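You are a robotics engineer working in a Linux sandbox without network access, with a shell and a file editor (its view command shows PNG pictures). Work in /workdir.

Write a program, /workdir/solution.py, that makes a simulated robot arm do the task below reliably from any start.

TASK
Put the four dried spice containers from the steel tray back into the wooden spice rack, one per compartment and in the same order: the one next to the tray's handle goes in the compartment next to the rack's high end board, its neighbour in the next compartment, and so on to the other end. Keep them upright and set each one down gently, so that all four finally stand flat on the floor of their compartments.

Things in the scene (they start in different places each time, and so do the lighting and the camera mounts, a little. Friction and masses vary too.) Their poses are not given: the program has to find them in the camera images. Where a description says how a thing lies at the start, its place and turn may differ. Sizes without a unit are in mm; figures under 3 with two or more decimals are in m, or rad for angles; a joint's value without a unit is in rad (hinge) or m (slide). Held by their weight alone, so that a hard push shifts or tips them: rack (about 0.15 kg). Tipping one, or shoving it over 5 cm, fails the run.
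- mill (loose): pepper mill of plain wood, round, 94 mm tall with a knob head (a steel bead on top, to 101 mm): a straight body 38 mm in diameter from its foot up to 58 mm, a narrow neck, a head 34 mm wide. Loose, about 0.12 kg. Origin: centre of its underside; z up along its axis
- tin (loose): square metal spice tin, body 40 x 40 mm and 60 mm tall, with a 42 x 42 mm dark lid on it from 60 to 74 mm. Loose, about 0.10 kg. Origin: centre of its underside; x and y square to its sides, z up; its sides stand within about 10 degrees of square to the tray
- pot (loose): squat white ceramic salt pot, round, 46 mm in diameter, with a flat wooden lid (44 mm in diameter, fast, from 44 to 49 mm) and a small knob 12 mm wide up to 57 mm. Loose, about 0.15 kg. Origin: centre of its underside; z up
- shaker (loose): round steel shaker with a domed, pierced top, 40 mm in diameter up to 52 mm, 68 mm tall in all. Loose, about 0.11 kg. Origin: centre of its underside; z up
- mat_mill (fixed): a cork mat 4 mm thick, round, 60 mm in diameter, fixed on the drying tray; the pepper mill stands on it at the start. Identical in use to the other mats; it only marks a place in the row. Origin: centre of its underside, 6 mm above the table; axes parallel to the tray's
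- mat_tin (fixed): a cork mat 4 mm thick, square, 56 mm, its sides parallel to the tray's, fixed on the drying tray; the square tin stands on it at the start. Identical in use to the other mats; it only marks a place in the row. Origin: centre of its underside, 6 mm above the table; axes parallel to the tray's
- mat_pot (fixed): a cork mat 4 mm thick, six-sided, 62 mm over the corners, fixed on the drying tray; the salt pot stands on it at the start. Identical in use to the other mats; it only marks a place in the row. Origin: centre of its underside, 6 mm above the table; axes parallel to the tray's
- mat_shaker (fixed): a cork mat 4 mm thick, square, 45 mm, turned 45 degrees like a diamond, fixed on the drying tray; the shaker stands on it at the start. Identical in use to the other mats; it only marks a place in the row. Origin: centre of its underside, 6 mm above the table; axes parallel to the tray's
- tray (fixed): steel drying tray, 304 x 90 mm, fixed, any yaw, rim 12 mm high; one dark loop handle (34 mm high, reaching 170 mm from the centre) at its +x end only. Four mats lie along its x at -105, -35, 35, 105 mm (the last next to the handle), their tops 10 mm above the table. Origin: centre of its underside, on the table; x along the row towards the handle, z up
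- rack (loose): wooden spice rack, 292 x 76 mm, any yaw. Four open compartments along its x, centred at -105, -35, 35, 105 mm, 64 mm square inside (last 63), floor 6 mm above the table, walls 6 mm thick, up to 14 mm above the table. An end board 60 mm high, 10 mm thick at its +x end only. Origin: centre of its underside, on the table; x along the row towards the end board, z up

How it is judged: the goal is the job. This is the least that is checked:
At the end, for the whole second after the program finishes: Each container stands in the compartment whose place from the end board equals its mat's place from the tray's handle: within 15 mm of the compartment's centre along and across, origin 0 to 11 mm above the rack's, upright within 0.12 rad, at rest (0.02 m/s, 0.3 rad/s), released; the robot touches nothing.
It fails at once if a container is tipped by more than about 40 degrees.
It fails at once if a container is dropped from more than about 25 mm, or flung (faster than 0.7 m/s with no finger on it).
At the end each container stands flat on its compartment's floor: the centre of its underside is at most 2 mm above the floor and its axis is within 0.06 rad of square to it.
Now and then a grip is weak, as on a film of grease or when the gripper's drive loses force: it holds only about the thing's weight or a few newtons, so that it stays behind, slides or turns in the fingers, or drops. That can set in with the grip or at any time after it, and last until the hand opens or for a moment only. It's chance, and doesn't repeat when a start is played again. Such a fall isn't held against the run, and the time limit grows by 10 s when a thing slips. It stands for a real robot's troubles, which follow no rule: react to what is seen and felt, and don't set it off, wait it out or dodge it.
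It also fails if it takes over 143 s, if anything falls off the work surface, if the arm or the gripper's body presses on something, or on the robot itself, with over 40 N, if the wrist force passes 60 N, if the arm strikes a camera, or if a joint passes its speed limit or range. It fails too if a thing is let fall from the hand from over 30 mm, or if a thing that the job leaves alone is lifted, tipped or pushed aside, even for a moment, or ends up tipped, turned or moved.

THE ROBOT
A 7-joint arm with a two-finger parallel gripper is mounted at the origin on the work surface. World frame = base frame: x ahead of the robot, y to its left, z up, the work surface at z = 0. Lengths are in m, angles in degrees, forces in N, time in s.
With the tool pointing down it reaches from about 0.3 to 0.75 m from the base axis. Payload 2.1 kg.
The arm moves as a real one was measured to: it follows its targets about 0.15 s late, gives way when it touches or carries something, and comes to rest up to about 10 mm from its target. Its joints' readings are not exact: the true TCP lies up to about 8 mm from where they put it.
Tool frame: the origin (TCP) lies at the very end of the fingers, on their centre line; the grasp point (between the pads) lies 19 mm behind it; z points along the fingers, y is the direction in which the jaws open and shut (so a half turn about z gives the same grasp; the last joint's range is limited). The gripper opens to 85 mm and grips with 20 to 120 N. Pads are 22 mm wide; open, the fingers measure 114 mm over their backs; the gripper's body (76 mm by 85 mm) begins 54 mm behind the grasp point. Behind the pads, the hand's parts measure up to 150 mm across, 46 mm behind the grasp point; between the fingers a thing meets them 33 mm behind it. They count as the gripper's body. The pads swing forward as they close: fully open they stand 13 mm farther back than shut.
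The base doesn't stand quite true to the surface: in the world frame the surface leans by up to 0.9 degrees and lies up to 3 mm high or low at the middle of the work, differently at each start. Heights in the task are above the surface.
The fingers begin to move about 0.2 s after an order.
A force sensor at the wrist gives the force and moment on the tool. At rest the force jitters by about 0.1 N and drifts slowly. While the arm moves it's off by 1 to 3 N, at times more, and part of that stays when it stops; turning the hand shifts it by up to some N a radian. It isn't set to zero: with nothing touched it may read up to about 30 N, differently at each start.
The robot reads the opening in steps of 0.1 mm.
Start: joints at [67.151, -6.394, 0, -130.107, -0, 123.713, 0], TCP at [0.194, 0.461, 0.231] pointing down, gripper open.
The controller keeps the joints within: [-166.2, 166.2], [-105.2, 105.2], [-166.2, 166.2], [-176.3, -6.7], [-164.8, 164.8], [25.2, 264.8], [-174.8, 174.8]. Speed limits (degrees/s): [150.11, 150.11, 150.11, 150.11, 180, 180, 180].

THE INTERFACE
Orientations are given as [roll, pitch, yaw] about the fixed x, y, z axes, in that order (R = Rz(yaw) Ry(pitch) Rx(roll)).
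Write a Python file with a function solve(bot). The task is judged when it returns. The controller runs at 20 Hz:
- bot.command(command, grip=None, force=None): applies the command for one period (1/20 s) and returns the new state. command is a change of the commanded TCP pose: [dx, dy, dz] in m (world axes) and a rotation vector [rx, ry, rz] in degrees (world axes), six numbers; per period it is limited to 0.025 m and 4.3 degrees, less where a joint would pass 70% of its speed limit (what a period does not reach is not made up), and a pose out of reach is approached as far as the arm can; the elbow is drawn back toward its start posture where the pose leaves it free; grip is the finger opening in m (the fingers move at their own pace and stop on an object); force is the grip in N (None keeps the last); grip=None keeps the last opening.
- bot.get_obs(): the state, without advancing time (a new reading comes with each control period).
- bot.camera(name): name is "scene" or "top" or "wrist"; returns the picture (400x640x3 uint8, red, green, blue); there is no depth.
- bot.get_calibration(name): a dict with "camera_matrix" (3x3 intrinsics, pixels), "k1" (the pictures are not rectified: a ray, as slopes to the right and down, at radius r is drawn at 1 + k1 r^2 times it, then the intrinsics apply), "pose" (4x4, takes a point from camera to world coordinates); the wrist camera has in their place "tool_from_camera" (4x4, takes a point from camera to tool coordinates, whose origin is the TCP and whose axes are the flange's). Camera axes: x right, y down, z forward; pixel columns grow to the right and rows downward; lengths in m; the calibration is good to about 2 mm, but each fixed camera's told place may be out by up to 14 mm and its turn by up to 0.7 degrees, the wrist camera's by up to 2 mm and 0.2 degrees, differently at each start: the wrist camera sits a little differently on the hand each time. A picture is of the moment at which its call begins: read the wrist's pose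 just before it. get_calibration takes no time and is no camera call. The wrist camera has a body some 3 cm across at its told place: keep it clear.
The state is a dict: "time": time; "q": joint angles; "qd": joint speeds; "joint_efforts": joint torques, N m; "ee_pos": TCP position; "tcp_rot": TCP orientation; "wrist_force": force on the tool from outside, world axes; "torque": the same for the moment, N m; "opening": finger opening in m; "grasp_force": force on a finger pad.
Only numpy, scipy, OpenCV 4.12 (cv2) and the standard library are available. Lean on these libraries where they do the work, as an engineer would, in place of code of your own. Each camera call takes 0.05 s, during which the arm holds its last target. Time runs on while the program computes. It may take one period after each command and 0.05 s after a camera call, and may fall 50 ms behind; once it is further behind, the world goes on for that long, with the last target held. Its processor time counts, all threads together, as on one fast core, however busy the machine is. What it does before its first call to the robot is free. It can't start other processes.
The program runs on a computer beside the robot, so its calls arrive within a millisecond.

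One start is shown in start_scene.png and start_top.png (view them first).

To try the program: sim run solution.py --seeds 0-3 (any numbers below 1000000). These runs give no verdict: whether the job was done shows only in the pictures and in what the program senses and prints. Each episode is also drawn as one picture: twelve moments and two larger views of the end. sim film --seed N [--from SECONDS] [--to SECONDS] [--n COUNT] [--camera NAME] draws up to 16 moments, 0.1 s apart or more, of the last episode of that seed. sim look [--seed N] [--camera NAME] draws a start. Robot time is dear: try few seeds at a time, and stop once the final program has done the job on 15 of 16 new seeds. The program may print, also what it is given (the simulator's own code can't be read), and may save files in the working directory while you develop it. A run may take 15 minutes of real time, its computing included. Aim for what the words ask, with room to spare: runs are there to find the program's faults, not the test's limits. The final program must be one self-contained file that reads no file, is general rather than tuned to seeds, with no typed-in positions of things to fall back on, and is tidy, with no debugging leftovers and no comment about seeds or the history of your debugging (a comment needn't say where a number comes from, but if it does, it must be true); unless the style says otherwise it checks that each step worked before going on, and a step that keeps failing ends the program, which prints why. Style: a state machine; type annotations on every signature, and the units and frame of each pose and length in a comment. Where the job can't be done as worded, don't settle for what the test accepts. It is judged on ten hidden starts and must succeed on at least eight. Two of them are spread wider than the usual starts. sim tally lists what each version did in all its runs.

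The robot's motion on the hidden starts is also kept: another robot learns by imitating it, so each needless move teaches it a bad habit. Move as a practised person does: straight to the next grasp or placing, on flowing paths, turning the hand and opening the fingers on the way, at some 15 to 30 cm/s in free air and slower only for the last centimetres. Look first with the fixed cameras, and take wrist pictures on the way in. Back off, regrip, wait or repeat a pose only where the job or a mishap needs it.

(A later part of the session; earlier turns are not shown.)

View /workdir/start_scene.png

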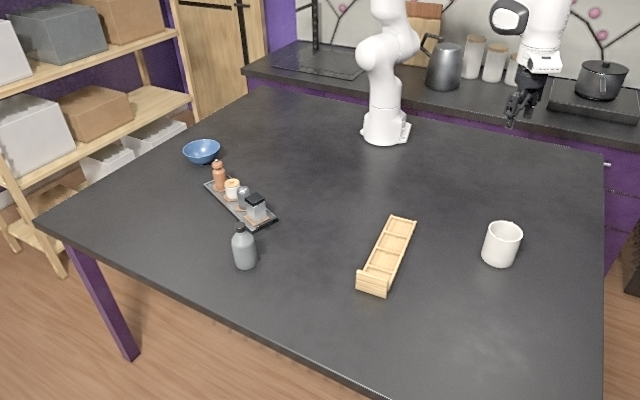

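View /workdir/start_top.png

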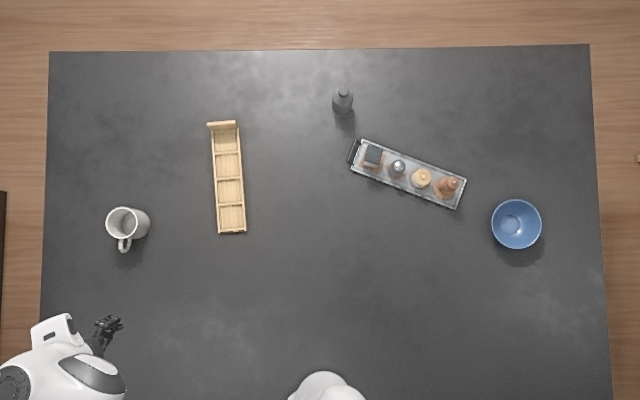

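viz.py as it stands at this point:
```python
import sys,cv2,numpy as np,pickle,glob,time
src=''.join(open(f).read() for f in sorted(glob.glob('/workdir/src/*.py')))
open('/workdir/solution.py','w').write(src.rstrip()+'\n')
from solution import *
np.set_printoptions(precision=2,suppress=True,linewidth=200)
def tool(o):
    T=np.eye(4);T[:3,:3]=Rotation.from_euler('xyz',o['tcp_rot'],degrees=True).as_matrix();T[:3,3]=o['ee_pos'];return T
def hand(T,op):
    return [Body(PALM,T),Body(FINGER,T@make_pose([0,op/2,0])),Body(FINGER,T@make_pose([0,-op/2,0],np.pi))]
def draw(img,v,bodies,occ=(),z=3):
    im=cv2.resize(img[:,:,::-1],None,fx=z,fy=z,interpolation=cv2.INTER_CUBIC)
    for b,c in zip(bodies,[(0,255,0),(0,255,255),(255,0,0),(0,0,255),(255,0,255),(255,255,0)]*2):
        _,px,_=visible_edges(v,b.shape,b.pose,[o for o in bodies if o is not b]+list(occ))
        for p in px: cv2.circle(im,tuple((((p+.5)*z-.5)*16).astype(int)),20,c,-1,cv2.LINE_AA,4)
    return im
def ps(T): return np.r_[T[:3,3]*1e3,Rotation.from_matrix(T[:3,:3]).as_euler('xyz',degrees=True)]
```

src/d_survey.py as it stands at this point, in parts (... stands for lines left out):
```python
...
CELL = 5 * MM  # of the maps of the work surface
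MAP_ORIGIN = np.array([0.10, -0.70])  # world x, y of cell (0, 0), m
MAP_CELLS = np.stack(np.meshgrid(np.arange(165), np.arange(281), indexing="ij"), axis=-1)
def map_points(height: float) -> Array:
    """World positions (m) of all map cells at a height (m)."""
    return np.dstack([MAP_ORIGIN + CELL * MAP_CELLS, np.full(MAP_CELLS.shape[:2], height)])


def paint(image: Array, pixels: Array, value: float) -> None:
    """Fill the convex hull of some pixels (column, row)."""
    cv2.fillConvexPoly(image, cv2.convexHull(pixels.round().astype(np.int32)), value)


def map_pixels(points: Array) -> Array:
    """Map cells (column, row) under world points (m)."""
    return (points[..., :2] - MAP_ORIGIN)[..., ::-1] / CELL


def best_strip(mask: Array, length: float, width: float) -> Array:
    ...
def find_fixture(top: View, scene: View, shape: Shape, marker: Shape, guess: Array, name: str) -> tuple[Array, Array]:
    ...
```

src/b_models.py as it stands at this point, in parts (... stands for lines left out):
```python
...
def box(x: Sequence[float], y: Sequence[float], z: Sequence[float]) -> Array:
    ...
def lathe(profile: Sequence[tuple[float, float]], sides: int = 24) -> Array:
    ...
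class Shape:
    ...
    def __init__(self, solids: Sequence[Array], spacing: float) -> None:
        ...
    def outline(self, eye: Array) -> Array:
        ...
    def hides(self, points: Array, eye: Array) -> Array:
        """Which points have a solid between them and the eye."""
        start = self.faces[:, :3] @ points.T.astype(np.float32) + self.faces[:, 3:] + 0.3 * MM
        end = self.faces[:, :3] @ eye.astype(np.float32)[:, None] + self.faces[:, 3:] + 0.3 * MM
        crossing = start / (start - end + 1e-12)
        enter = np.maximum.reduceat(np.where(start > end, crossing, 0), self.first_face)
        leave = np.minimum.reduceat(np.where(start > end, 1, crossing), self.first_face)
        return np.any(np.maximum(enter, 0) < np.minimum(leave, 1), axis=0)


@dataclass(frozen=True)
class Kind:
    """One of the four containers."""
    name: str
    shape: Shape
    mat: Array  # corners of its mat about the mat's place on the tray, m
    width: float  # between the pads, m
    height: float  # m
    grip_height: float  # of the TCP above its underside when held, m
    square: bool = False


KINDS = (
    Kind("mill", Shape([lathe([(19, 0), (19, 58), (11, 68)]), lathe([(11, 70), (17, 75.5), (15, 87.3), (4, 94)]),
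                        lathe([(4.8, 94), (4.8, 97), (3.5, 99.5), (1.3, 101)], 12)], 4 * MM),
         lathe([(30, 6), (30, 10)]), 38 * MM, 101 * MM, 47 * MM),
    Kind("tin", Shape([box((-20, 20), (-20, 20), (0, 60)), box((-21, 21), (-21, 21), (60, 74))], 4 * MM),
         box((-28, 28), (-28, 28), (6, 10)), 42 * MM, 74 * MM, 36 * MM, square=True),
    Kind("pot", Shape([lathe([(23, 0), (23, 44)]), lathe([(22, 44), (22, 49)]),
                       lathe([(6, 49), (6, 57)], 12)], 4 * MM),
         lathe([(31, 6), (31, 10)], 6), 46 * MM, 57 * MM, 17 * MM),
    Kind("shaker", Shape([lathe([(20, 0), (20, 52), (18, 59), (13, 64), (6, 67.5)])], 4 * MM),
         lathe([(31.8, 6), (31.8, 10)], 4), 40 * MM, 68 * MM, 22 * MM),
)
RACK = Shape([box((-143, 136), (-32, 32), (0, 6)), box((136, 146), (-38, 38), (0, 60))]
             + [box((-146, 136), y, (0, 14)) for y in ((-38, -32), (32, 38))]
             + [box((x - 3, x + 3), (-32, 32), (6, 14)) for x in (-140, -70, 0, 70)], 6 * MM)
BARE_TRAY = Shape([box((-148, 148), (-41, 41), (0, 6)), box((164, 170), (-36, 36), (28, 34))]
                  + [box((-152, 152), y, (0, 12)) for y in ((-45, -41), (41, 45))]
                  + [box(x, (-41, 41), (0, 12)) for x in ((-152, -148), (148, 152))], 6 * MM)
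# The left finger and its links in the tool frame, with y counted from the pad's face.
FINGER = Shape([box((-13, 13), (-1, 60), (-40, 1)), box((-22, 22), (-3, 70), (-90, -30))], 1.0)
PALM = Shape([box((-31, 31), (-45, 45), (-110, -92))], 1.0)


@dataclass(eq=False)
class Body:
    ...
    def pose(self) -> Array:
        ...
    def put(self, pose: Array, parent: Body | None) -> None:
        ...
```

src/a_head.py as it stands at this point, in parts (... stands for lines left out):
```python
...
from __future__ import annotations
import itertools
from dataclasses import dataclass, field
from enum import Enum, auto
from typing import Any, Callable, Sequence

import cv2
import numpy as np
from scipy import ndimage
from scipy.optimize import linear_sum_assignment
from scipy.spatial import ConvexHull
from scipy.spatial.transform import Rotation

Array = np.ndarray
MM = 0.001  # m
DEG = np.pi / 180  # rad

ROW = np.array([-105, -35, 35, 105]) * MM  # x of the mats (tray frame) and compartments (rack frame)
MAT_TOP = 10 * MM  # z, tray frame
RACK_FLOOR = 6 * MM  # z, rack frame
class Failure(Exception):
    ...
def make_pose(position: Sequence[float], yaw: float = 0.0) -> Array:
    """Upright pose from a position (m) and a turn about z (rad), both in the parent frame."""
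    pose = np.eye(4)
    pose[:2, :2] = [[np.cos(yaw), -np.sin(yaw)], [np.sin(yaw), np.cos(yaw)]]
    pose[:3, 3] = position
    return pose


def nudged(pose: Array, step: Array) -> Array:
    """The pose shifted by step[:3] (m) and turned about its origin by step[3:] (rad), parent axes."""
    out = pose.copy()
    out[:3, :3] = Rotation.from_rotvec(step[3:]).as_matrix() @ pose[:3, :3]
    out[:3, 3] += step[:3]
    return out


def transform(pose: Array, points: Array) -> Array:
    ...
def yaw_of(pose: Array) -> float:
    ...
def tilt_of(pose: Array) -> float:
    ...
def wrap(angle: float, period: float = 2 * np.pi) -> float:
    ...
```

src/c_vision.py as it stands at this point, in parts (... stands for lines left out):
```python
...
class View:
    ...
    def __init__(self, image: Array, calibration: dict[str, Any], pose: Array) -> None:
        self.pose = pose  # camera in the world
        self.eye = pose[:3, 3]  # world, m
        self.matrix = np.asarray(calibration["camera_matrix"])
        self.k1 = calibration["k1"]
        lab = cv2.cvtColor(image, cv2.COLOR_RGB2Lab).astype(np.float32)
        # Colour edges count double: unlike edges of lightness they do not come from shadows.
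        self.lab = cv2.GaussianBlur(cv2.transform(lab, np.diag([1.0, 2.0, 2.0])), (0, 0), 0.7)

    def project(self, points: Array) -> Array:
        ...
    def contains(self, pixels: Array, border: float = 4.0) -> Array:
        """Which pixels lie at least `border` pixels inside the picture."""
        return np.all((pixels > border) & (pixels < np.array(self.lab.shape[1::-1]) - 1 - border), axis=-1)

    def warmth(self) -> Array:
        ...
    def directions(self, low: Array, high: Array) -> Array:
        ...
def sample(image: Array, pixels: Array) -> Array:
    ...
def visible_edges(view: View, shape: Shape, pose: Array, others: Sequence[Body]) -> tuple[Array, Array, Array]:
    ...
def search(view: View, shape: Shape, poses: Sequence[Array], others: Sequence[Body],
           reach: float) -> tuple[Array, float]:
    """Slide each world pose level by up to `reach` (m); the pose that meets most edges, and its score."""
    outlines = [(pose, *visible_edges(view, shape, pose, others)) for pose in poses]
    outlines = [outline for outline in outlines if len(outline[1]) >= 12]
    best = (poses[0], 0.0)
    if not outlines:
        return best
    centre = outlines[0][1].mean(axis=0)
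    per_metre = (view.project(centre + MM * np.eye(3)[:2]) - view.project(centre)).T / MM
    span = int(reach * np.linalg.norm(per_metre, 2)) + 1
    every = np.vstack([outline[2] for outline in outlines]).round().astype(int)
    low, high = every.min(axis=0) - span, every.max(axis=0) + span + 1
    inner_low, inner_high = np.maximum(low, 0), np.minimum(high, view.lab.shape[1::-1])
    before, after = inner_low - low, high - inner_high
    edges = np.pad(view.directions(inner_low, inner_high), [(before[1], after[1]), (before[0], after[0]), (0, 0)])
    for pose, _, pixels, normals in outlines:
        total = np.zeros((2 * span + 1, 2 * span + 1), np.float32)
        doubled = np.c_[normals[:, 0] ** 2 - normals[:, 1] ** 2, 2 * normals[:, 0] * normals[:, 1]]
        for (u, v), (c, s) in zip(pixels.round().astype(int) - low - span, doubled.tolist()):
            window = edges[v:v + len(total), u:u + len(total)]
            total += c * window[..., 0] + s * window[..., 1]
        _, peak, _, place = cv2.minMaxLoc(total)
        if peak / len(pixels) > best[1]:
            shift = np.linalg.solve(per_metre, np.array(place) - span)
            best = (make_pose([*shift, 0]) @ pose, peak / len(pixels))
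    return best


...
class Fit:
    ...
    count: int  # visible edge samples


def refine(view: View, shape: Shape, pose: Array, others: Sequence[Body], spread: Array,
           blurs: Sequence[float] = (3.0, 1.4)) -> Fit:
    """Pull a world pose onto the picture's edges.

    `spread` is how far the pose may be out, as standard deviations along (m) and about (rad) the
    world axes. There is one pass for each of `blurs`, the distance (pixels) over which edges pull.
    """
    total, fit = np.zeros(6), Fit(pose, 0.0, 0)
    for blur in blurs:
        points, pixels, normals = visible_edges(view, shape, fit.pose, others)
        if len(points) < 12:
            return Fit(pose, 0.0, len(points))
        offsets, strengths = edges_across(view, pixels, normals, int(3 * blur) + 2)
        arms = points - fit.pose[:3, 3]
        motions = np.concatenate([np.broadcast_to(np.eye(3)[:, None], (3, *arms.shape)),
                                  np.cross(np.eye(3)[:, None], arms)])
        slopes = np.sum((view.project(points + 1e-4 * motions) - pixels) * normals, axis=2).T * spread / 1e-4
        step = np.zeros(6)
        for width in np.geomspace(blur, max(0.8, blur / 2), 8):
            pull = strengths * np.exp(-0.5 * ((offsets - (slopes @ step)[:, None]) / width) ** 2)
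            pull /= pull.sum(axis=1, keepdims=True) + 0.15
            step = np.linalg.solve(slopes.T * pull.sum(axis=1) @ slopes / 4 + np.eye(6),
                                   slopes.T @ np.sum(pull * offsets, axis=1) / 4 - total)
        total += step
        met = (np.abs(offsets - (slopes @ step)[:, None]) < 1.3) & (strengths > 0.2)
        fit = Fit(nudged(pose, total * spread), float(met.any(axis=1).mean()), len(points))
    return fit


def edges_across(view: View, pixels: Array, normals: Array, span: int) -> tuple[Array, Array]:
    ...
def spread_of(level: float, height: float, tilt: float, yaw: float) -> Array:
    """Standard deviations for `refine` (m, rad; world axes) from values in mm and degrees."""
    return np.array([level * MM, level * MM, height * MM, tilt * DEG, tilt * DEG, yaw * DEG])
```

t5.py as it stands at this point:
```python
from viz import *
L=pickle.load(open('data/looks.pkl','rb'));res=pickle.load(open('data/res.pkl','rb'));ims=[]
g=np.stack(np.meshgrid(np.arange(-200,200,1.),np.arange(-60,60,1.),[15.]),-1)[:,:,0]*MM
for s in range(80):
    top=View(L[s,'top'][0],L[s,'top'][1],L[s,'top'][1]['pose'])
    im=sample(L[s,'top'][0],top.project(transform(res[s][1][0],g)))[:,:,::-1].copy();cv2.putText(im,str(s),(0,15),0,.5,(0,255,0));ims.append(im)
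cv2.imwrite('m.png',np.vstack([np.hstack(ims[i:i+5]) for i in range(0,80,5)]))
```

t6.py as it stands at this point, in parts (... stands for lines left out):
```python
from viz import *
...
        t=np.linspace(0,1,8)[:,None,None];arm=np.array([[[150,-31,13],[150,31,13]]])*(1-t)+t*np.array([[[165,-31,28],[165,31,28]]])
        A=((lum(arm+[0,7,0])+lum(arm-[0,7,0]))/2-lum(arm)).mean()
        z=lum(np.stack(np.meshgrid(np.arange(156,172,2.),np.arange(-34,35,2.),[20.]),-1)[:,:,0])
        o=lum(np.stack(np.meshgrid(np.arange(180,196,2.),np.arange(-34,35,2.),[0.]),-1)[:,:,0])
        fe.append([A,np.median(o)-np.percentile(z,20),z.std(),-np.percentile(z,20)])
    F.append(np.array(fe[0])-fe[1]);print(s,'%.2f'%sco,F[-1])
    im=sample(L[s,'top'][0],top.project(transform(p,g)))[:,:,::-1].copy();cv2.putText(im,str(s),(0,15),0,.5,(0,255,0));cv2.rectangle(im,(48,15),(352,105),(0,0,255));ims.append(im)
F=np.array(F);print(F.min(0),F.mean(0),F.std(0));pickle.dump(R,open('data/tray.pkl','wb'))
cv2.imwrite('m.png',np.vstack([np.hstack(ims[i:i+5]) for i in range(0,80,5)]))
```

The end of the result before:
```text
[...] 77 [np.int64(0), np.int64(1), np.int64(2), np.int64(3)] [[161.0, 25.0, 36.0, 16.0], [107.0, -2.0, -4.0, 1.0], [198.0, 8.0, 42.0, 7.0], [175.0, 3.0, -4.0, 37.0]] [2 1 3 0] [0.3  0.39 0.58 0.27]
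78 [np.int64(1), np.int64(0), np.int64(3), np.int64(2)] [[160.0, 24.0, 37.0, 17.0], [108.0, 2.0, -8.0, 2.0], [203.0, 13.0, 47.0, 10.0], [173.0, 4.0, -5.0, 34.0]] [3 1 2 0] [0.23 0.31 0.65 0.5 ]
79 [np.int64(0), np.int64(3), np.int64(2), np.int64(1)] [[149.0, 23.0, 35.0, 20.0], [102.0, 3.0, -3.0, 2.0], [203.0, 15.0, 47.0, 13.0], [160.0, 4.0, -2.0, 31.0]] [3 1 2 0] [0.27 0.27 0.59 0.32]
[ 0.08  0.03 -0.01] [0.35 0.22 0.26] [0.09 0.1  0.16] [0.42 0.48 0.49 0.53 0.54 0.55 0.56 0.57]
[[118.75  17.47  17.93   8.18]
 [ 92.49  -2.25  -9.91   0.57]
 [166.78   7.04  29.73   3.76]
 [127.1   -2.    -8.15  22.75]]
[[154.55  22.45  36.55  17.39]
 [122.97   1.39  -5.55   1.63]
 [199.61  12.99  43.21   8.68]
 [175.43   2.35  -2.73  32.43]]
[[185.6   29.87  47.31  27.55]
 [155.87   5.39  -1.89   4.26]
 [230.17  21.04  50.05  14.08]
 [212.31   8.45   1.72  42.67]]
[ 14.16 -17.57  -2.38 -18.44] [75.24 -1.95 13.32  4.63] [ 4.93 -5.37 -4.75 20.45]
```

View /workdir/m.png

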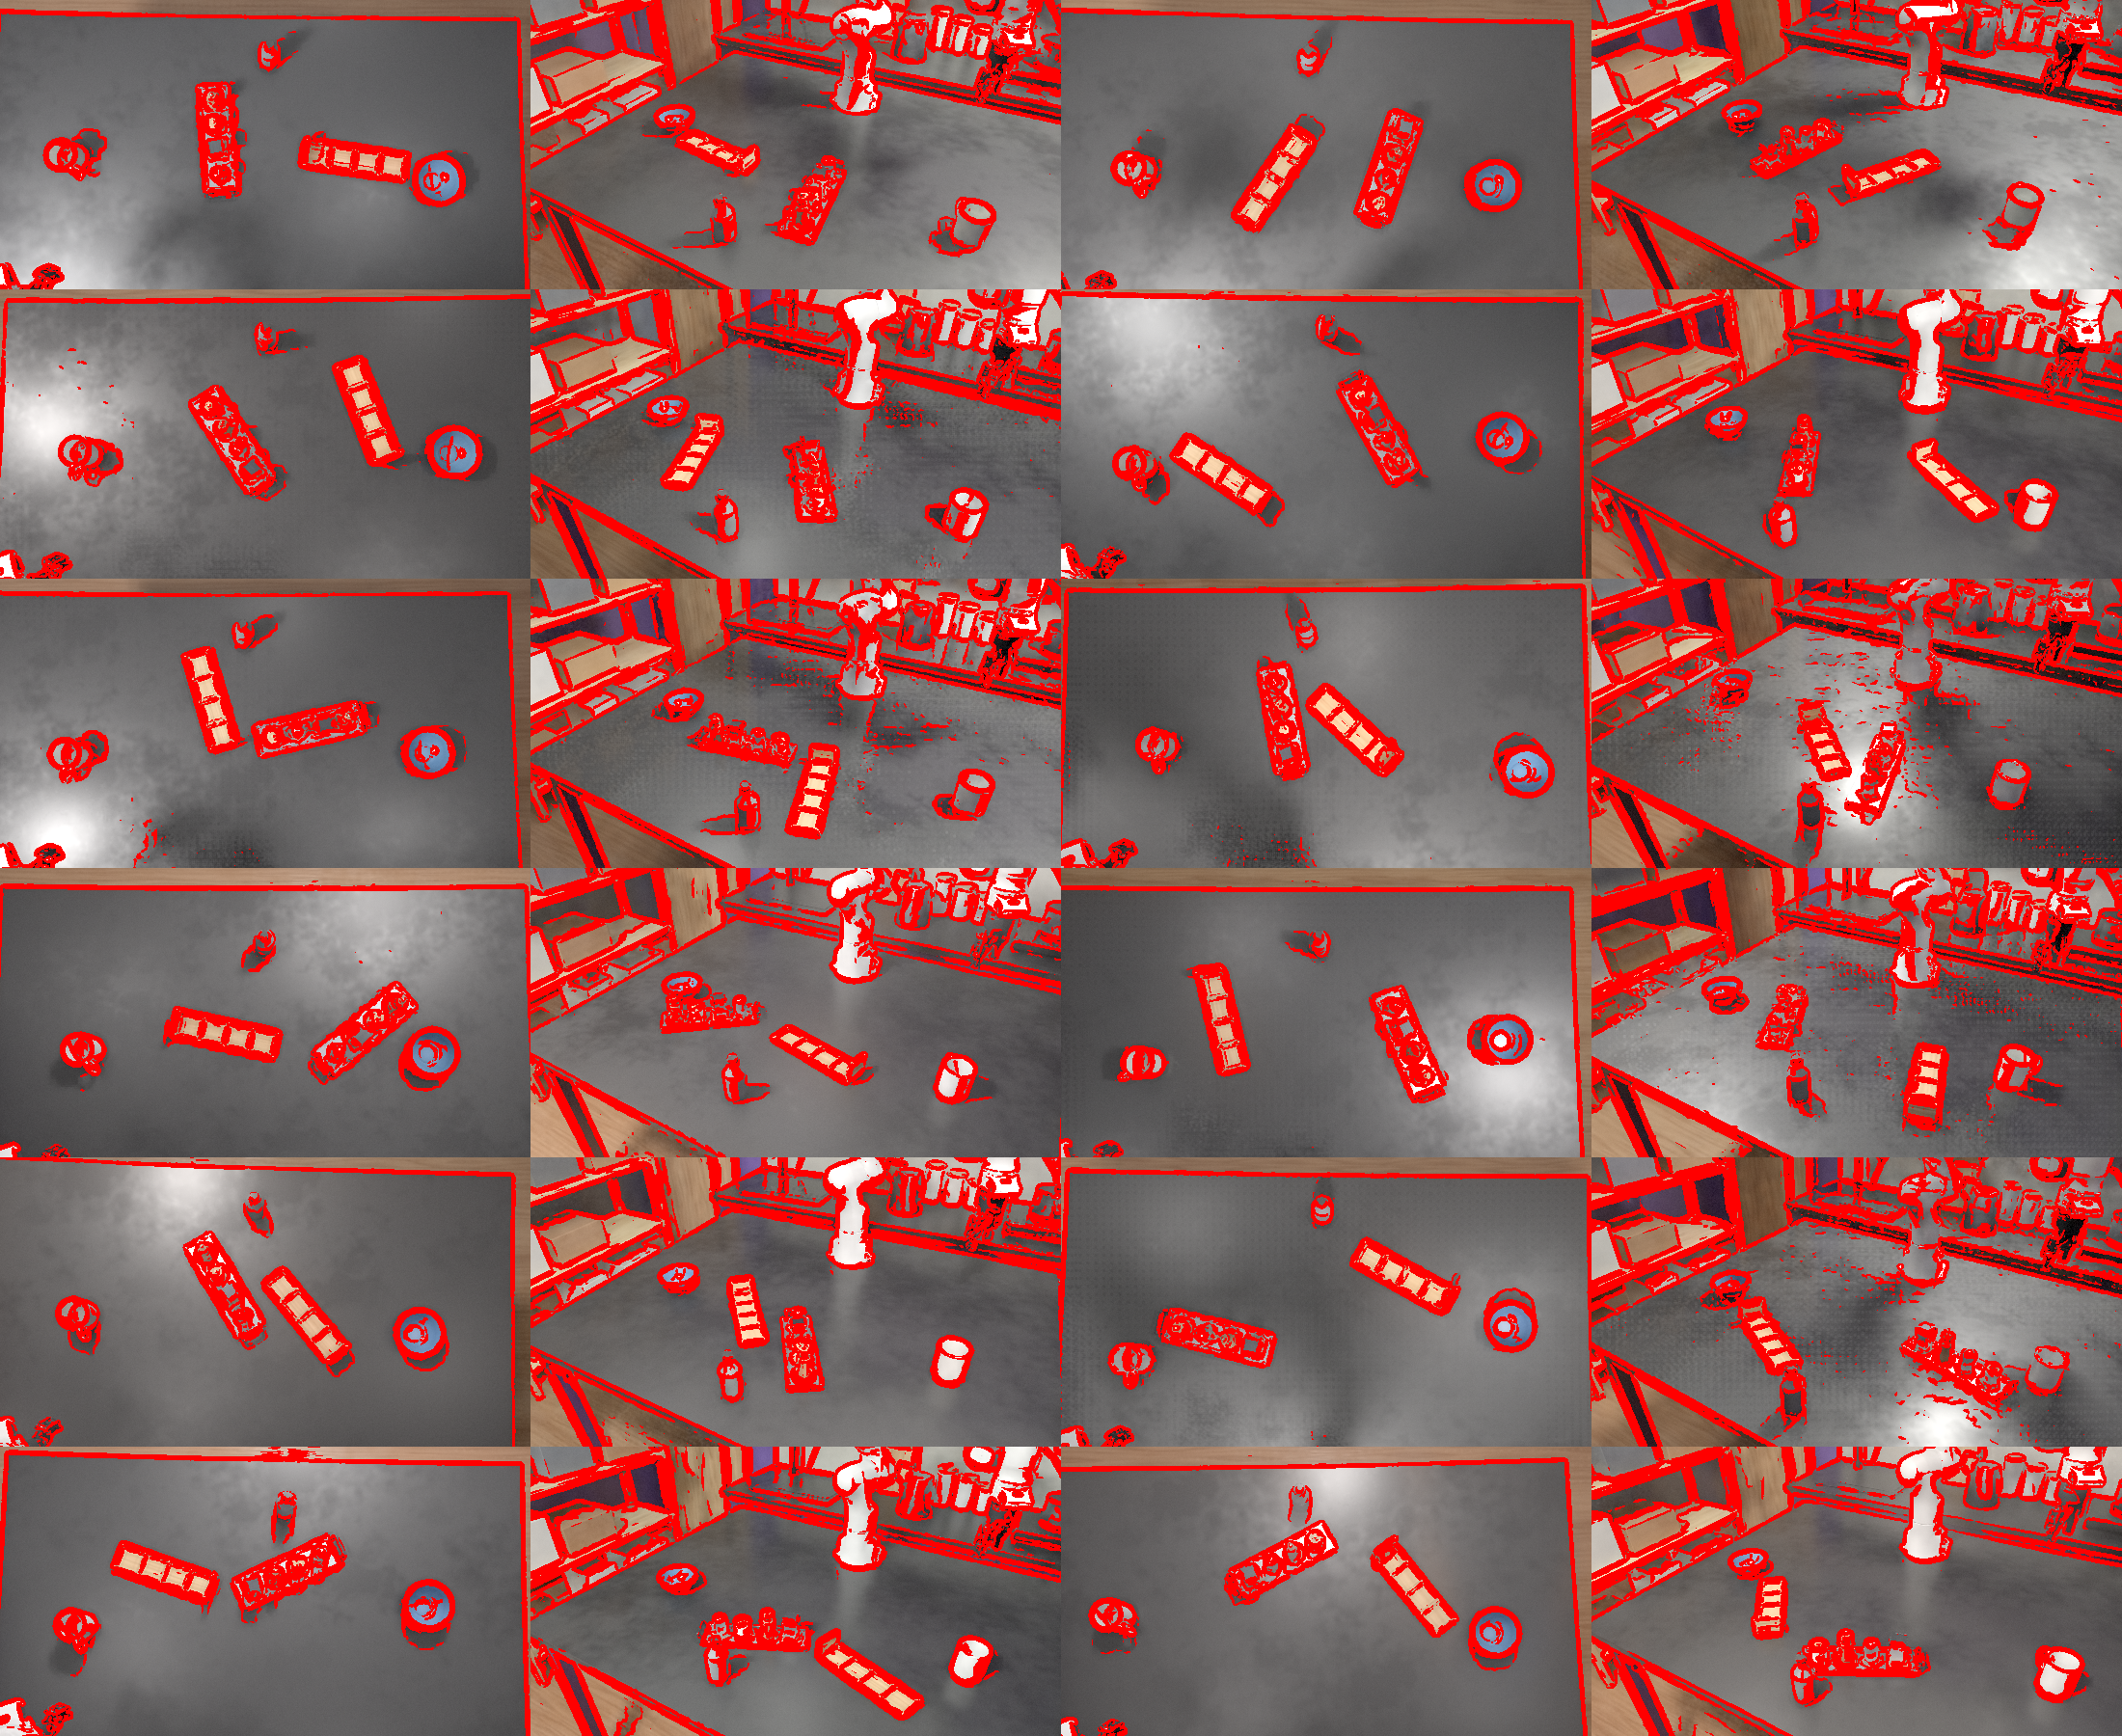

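```bash
cd /workdir; cat > src/d_survey.py <<'E'
# ---------------------------------------------------------------------------- survey

CELL = 5 * MM  # of the maps of the work surface
MAP_ORIGIN = np.array([0.10, -0.70])  # world x, y of cell (0, 0), m; the maps cover the arm's reach
MAP_SIZE = (165, 281)  # cells along x and y


def map_points(height: float) -> Array:
    """World positions (m) of all map cells at a height (m)."""
    return np.dstack([MAP_ORIGIN + CELL * np.moveaxis(np.indices(MAP_SIZE), 0, -1), np.full(MAP_SIZE, height)])


def map_pixels(points: Array) -> Array:
    """Map cells (column, row) under world points (m)."""
    return (points[..., :2] - MAP_ORIGIN)[..., ::-1] / CELL


def paint(image: Array, pixels: Array, value: float) -> None:
    """Fill the convex hull of some pixels (column, row)."""
    cv2.fillConvexPoly(image, cv2.convexHull(pixels.round().astype(np.int32)), float(value))


def patch(view: View, pose: Array, x: Sequence[float], y: Sequence[float], z: float) -> Array:
    """Colours, indexed [x, y], on a level grid given in mm in the frame of a world pose."""
    return sample(view.lab, view.project(transform(pose, box(x, y, [z]).reshape(len(x), len(y), 3))))


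def find_strip(top: View, wood: Array, length: float, width: float, outline: Shape, name: str) -> Array:
    """World pose of a long thing, either way round: first by a map of wood colour, then by its outline.

    `length` and `width` are those of its wood-coloured strip, in mm.
    """
    best, half = (-1.0, np.eye(4)), int(length * MM / CELL / 2) + 4
    corners = box((-length / 2, length / 2), (-width / 2, width / 2), [0])
    for yaw in np.arange(0, 180, 6) * DEG:
        kernel = np.zeros((2 * half + 1, 2 * half + 1), np.float32)
        paint(kernel, transform(make_pose([0, 0, 0], yaw), corners)[:, 1::-1] / CELL + half, 1)
        held = cv2.filter2D(wood, -1, kernel / kernel.sum(), borderType=cv2.BORDER_CONSTANT)
        _, peak, _, (column, row) = cv2.minMaxLoc(held)
        if peak > best[0]:
            best = (peak, make_pose([*(MAP_ORIGIN + CELL * np.array([row, column])), 0], yaw))
    turns = [turned(best[1], yaw * DEG) for yaw in np.arange(-12, 13, 1.5)]
    pose, score = search(top, outline, turns, [], 90 * MM)
    if score < 0.45:
        raise Failure(f"the {name} is not to be seen in the top picture")
    return refine(top, outline, pose, [], spread_of(4, 0, 0, 1.5), (1.5, 1.0)).pose


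def orient_rack(top: View, scene: View, guess: Array) -> tuple[Array, Array]:
    """The rack's world pose with x towards its end board, as the top and the scene camera have it."""
    options = []
    for pose in (guess, turned(guess, np.pi)):
        poses, evidence = [], 0.0
        for view, reach in ((top, 15 * MM), (scene, 50 * MM)):
            pose, score = search(view, RACK, [pose], [], reach)
            pose = refine(view, RACK, pose, [], spread_of(4, 0, 0, 1), (1.5, 1.0)).pose
            evidence += score + search(view, END_BOARD, [pose], [], 0)[1]
            poses.append(pose)
        options.append((evidence, tuple(poses)))
    return max(options, key=lambda option: option[0])[1]


def handle_evidence(top: View, tray: Array) -> float:
    """How much the +x end of a tray pose (world) shows dark posts on the rim and a loop beyond it."""
    rim = np.log(patch(top, tray, (149, 151, 153), (-39, -31, -23, 23, 31, 39), 14)[..., 0] + 5).mean(axis=0)
    loop = np.log(patch(top, tray, range(158, 180, 2), range(-40, 41, 2), 25)[..., 0] + 5)
    return float(rim[[0, 2, 3, 5]].mean() - rim[[1, 4]].mean()
                 + 10 * np.abs(np.diff(loop, axis=1)).mean() + 5 * np.abs(np.diff(loop, axis=0)).mean())


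def identify(top: View, tray: Array) -> list[Kind]:
    """The containers in the order of ROW, told by the colours of their tops."""
    tops = [patch(top, tray, np.arange(-10, 11, 2) + x / MM, range(-10, 11, 2), 70).reshape(-1, 3) for x in ROW]
    light, red, yellow = np.median(tops, axis=1).T
    by_warmth = np.argsort(red + yellow)
    tin, shaker = sorted(by_warmth[:2], key=lambda i: tops[i][:, 0].std())  # the dome has highlights
    mill, pot = sorted(by_warmth[2:], key=lambda i: light[i] - 3 * red[i])  # the mill is darker and redder
    kinds = {mill: MILL, tin: TIN, pot: POT, shaker: SHAKER}
    return [kinds[i] for i in range(len(ROW))]


def things_in(view: View, known: Sequence[Body]) -> Array:
    """Mask of whatever has clear edges in a picture, apart from the known bodies."""
    mask = (np.linalg.norm(view.directions(np.zeros(2, int), view.size), axis=2) > 0.3).astype(np.uint8)
    erased = np.zeros_like(mask)
    for body in known:
        for corners in body.shape.solids:
            paint(erased, view.project(transform(body.pose, corners)), 1)
    mask[cv2.dilate(erased, np.ones((11, 11), np.uint8)) > 0] = 0
    mask = cv2.morphologyEx(mask, cv2.MORPH_CLOSE, cv2.getStructuringElement(cv2.MORPH_ELLIPSE, (15, 15)))
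    for contour in cv2.findContours(mask, cv2.RETR_LIST, cv2.CHAIN_APPROX_SIMPLE)[0]:
        if max(cv2.boundingRect(contour)[2:]) < 90:
            paint(mask, contour[:, 0], 1)
    return cv2.morphologyEx(mask, cv2.MORPH_OPEN, np.ones((7, 7), np.uint8))


def map_clutter(top: View, scene: View, known: Sequence[Body], scene_shift: Array) -> Array:
    """Tops (world, m) of the columns that both cameras see filled with unknown things.

    `scene_shift` (world, m) takes a point from where the top camera has it to where the scene camera does.
    """
    from_top, from_scene = things_in(top, known), cv2.dilate(things_in(scene, []), np.ones((3, 3), np.uint8))
    points = map_points(0.0)
    points = points[sample(from_top, top.project(points)) > 0]
    filled = np.ones(len(points), bool)
    for height in np.arange(10, 170, 10) * MM:
        points[filled, 2] = height
        for mask, pixels in ((from_top, top.project(points)), (from_scene, scene.project(points + scene_shift))):
            filled &= ndimage.map_coordinates(mask, pixels.T[::-1], order=0) > 0
    return points[points[:, 2] > 20 * MM]


@dataclass(eq=False)
class Item:
    """A container and how far it has got."""
    kind: Kind
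    slot: int  # index into ROW, the same on the tray and in the rack
    body: Body
    done: bool = False
    tries: int = 0


class World:
    """Everything on the work surface, as first seen by the two fixed cameras."""

    def __init__(self, top: View, scene: View) -> None:
        wood = np.clip(sample(top.warmth(), top.project(map_points(15 * MM))) - 4, 0, 10)
        rack, rack_in_scene = orient_rack(top, scene, find_strip(top, wood, 292, 76, RACK_OUTLINE, "rack"))
        paint(wood, map_pixels(transform(rack, box((-175, 175), (-60, 60), [0]))), 0)
        tray = find_strip(top, wood, 270, 60, TRAY_OUTLINE, "tray")
        tray = max(tray, turned(tray, np.pi), key=lambda pose: handle_evidence(top, pose))
        kinds = identify(top, tray)
        self.rack = Body(RACK, rack)
        self.tray = Body(TRAYS[tuple(kind.name for kind in kinds)], tray)
        self.items = [Item(kind, slot, Body(kind.shape, make_pose([ROW[slot], 0, MAT_TOP]), self.tray))
                      for slot, kind in enumerate(kinds)]
        self.clutter = map_clutter(top, scene, self.bodies(), rack_in_scene[:3, 3] - rack[:3, 3])  # world, m

    def bodies(self) -> list[Body]:
        """The tray, the rack and the containers."""
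        return [self.tray, self.rack] + [item.body for item in self.items]

    def compartment(self, item: Item) -> Array:
        """World pose of the middle of the floor of the item's compartment."""
        return self.rack.pose @ make_pose([ROW[item.slot], 0, RACK_FLOOR])

    def heights(self, bodies: Sequence[Body]) -> Array:
        """Map of the highest point (world z, m) of the bodies and the clutter within 1 cm of each cell."""
        tops = np.full(MAP_SIZE, max(self.tray.pose[2, 3], self.rack.pose[2, 3]), np.float32)
        solids = [transform(body.pose, corners) for body in bodies for corners in body.shape.solids]
        for corners in sorted(solids, key=lambda solid: solid[:, 2].max()):
            paint(tops, map_pixels(corners), corners[:, 2].max())
        np.maximum.at(tops, map_cells(self.clutter), self.clutter[:, 2])
        return cv2.dilate(tops, cv2.getStructuringElement(cv2.MORPH_ELLIPSE, (5, 5)))


def map_cells(points: Array) -> tuple[Array, Array]:
    """Map indices under world points (m)."""
    cells = np.clip(((points[..., :2] - MAP_ORIGIN) / CELL).round().astype(int), 0, np.array(MAP_SIZE) - 1)
    return cells[..., 0], cells[..., 1]


E
python3 - <<'E'
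import re
s=open('/workdir/src/b_models.py').read()
a=s.index('KINDS = (');b=s.index('# The left finger')
s=s[:a]+'''MILL = Kind("mill", Shape([lathe([(19, 0), (19, 58), (11, 68)]), lathe([(11, 70), (17, 75.5), (15, 87.3), (4, 94)]),
                           lathe([(4.8, 94), (4.8, 97), (3.5, 99.5), (1.3, 101)], 12)], 4 * MM),
            lathe([(30, 6), (30, 10)]), 38 * MM, 101 * MM, 46 * MM)
TIN = Kind("tin", Shape([box((-20, 20), (-20, 20), (0, 60)), box((-21, 21), (-21, 21), (60, 74))], 3 * MM),
           box((-28, 28), (-28, 28), (6, 10)), 42 * MM, 74 * MM, 30 * MM, square=True)
POT = Kind("pot", Shape([lathe([(23, 0), (23, 44)]), lathe([(22, 44), (22, 49)]),
                         lathe([(6, 49), (6, 57)], 12)], 4 * MM),
           lathe([(31, 6), (31, 10)], 6), 46 * MM, 57 * MM, 17 * MM)
SHAKER = Kind("shaker", Shape([lathe([(20, 0), (20, 52), (18, 59), (13, 64), (6, 67.5)])], 4 * MM),
              lathe([(31.8, 6), (31.8, 10)], 4), 40 * MM, 68 * MM, 21 * MM)

END_BOARD = Shape([box((136, 146), (-38, 38), (0, 60))], 3 * MM)
RACK_OUTLINE = Shape([box((-144, 144), (-38, 38), (13, 14))], 6 * MM)
RACK = Shape([box((-143, 136), (-32, 32), (0, 6)), *END_BOARD.solids]
             + [box((-146, 136), y, (0, 14)) for y in ((-38, -32), (32, 38))]
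             + [box((x - 3, x + 3), (-32, 32), (6, 14)) for x in (-140, -70, 0, 70)], 6 * MM)
TRAY_OUTLINE = Shape([box((-152, 152), (-45, 45), (11, 12))], 6 * MM)
TRAY_SOLIDS = ([box((-148, 148), (-41, 41), (0, 6)), box((164, 170), (-34, 34), (28, 34))]
               + [box((-152, 152), y, (0, 12)) for y in ((-45, -41), (41, 45))]
               + [box(x, (-41, 41), (0, 12)) for x in ((-152, -148), (148, 152))])
# The tray with its mats, for every order of the containers.
TRAYS = {tuple(kind.name for kind in kinds):
         Shape(TRAY_SOLIDS + [kind.mat + [x, 0, 0] for kind, x in zip(kinds, ROW)], 6 * MM)
         for kinds in itertools.permutations((MILL, TIN, POT, SHAKER))}

'''+s[b:]
open('/workdir/src/b_models.py','w').write(s)
s=open('/workdir/src/a_head.py').read()
s=s.replace('def nudged','''def turned(pose: Array, yaw: float) -> Array:
    """The pose turned about its own z axis (rad)."""
    return pose @ make_pose([0, 0, 0], yaw)


def nudged''').replace("from scipy.optimize import linear_sum_assignment\n","")
open('/workdir/src/a_head.py','w').write(s)
s=open('/workdir/src/c_vision.py').read()
s=s.replace('''        self.k1 = calibration["k1"]
''','''        self.k1 = calibration["k1"]
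        self.size = np.array(image.shape[1::-1])  # columns, rows
''').replace("np.array(self.lab.shape[1::-1])","self.size").replace("view.lab.shape[1::-1]","view.size")
s=s.replace("axis=2).T * spread / 1e-4","axis=2).T @ spread / 1e-4").replace("total * spread","spread @ total")
s=s.replace('''`spread` is how far the pose may be out, as standard deviations along (m) and about (rad) the
    world axes. There is''','''The six columns of `spread` are the ways in which the pose may be out, as steps for `nudged` of one
    standard deviation. There is''')
s=s.replace('''"""Standard deviations for `refine` (m, rad; world axes) from values in mm and degrees."""
    return np.array(''','''"""A spread for `refine` along and about the world axes, from values in mm and degrees."""
    return np.diag(''')
open('/workdir/src/c_vision.py','w').write(s)
E
cat > t8.py <<'E'
from viz import *
L=pickle.load(open('data/looks.pkl','rb'));R=pickle.load(open('data/tray.pkl','rb'));res=pickle.load(open('data/res.pkl','rb'));ims=[];rr=[];Ws={}
for s in range(80):
    t0=time.time();w=World(*[View(L[s,n][0],L[s,n][1],L[s,n][1]['pose']) for n in('top','scene')]);t=time.time()-t0;Ws[s]=w
    a=ps(np.linalg.inv(R[s])@w.tray.pose);b=ps(np.linalg.inv(res[s][0][0])@w.rack.pose)
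    P=np.array([i.body.pose[:3,3] for i in w.items]+[w.compartment(i)[:3,3] for i in w.items]);r=np.hypot(*P.T[:2]);rr.append([r.min(),r.max()])
    c=w.clutter[w.clutter[:,2]>.075];d=np.linalg.norm(c[None,:,:2]-P[:,None,:2],axis=2).min()
    if abs(a).max()>4 or abs(b).max()>4 or d<.09:print(s,'%.2f'%t,a,b,d)
    H=w.heights(w.bodies());im=cv2.applyColorMap((H[::-1,::-1]*1500).clip(0,255).astype(np.uint8),cv2.COLORMAP_JET);cv2.putText(im,str(s),(0,15),0,.5,(0,255,0));ims.append(im)
print(t,np.sort(np.array(rr)[:,0])[:6]*1e3,np.sort(np.array(rr)[:,1])[-10:]*1e3)
cv2.imwrite('m.png',np.vstack([np.hstack(ims[i:i+8]) for i in range(0,80,8)]))
E
python3 t8.py
```

View /workdir/m.png

```text
0 0.56 [ 0.06  0.03 -0.    0.   -0.   -0.03] [-0.11 -0.23 -0.62  0.   -0.    0.03] 0.06563751139615066
1 0.47 [ 0.03  0.   -0.   -0.   -0.    0.02] [ 0.2   0.76 -0.42 -0.    0.   -0.14] 0.06934858799356969
3 0.46 [ 0.05 -0.   -0.    0.   -0.   -0.  ] [-7.03  0.51 -0.02  0.    0.    0.5 ] 0.08449000057178979
5 0.53 [ 0.03  0.   -0.   -0.    0.    0.02] [ 0.09  5.02 -0.07  0.   -0.    1.47] 0.11766255981474558
8 0.51 [ 0.04 -0.02 -0.    0.    0.   -0.02] [ 0.01  4.79 -0.97  0.    0.   -1.56] 0.06404322374093388
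9 0.53 [ 0.03 -0.   -0.    0.   -0.   -0.04] [ 0.07  0.15 -0.44  0.   -0.   -0.12] 0.07058937066896041
15 0.43 [ 0.02  0.05 -0.    0.   -0.    0.05] [ 0.04 -0.5  -0.19  0.    0.   -0.05] 0.07040458228026056
23 0.35 [ 0.01 -0.06 -0.    0.   -0.   -0.02] [ 0.32  0.32 -0.93 -0.   -0.    0.03] 0.08090344388595773
24 0.54 [ 0.    0.05 -0.    0.    0.    0.06] [-0.11  0.23 -0.67  0.   -0.    0.09] 0.07010677279048429
25 0.53 [-0.  0. -0. -0. -0.  0.] [-1.58 -0.02  0.55 -0.    0.   -0.  ] 0.04898395521205892
27 0.51 [-0.09 -0.   -0.   -0.    0.    0.04] [-1.93 -0.1  -0.02 -0.    0.    0.09] 0.08281402782195854
28 0.42 [ 0.01  0.   -0.    0.   -0.    0.02] [-7.37 -0.77 -0.81 -0.   -0.    0.51] 0.06813519447466818
29 0.35 [ 0.03 -0.   -0.   -0.   -0.    0.05] [ 0.14 -0.23 -1.01 -0.   -0.    0.01] 0.05975874049583732
30 0.39 [ 0.07 -0.04 -0.    0.    0.   -0.03] [-0.01  0.11 -0.61 -0.   -0.   -0.03] 0.0685192324306537
31 0.40 [ 0.01  0.   -0.    0.    0.   -0.02] [-0.04  0.07 -0.63 -0.   -0.   -0.05] 0.0767741571803238
32 0.40 [-0.12  0.01 -0.   -0.    0.   -0.02] [ 0.24 -0.01 -0.31  0.   -0.    0.04] 0.07523350370403169
33 0.40 [-0. -0. -0. -0. -0. -0.] [ 0.11  0.19 -0.84 -0.   -0.    0.03] 0.03488684596365691
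37 0.41 [ 0.   -0.   -0.    0.   -0.    0.02] [-0.16  0.03 -0.43  0.   -0.   -0.03] 0.07390618451295917
39 0.42 [-0.   -0.01 -0.   -0.    0.    0.06] [-0.18 -6.57 -1.31 -0.   -0.   -0.12] 0.13090134942971768
40 0.41 [-0.03  0.07 -0.   -0.   -0.   -0.06] [-0.2  -1.2   1.49  0.    0.    0.09] 0.06536067316410853
41 0.41 [-0.06 -0.01 -0.    0.   -0.   -0.02] [-1.37 -0.13 -0.97  0.   -0.   -0.01] 0.06868398595823104
42 0.40 [ 0.11  0.01 -0.    0.    0.   -0.04] [ 0.07 -0.02 -0.51  0.   -0.    0.07] 0.05527717989553033
43 0.43 [ 0.02  0.   -0.    0.    0.   -0.02] [ 0.15 -0.13 -1.14 -0.    0.   -0.06] 0.07189854282946079
45 0.55 [-0.01  0.01 -0.    0.    0.   -0.02] [ 0.25 -0.09 -0.22  0.   -0.   -0.05] 0.0830001846972628
49 0.51 [-0. -0. -0. -0. -0. -0.] [ 0.01 -0.14 -0.49 -0.   -0.    0.03] 0.08375094548980333
50 0.46 [-0.    0.05 -0.    0.   -0.    0.08] [ 0.16  0.2  -0.38  0.    0.    0.08] 0.05981231654776638
51 0.49 [ 0.   -0.   -0.   -0.    0.    0.02] [ 0.25  3.64 -0.7  -0.   -0.   -1.69] 0.06601109066570901
52 0.51 [-0.06 -0.01 -0.   -0.   -0.    0.05] [-0.01 -0.02 -0.43  0.    0.    0.08] 0.05732337464727936
53 0.52 [-0.02  0.   -0.   -0.   -0.    0.03] [-0.28 -0.48 -0.74 -0.    0.   -0.06] 0.06731874409091344
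55 0.49 [ 0.09  0.01 -0.   -0.   -0.   -0.05] [-0.04 -0.16 -0.19  0.    0.   -0.04] 0.07120560137227987
58 0.54 [ 0.14 -0.07 -0.   -0.    0.    0.03] [-0.31 -1.5  -0.56  0.   -0.    0.85] 0.06723824068299612
59 0.52 [-0.02  0.   -0.    0.    0.    0.01] [-0.11 -0.12 -0.31  0.    0.   -0.02] 0.06158876928958699
60 0.55 [-0.06 -0.   -0.   -0.   -0.    0.02] [ 0.01 -0.1  -0.27  0.   -0.   -0.01] 0.06764347426897555
62 0.52 [ 0.03 -0.01 -0.   -0.    0.   -0.02] [ 0.14 -0.01 -0.43  0.   -0.   -0.05] 0.07975920443213703
65 0.37 [-0.05  0.01 -0.   -0.   -0.    0.02] [ 0.12 -2.4   0.33  0.    0.    1.92] 0.06504617096181682
66 0.35 [ 0.02 -0.01 -0.    0.    0.   -0.  ] [ 0.17 -0.11  0.09 -0.   -0.    0.1 ] 0.07218658636508814
73 0.54 [-0.01  0.01 -0.   -0.   -0.   -0.04] [-0.13  0.09 -0.94 -0.   -0.   -0.06] 0.06482176426194229
77 0.36 [-0.03  0.01 -0.   -0.    0.   -0.03] [ 1.76  4.85 -0.55 -0.   -0.   -1.28] 0.17276573162545109
78 0.37 [ 0.02 -0.01 -0.    0.   -0.   -0.03] [ 0.01  0.46 -0.98 -0.   -0.    0.14] 0.05902023385352037
0.348388671875 [355.87 370.88 375.19 388.9  394.7  399.15] [753.15 753.55 753.63 758.84 766.89 767.62 774.94 788.02 816.5  818.63]
```

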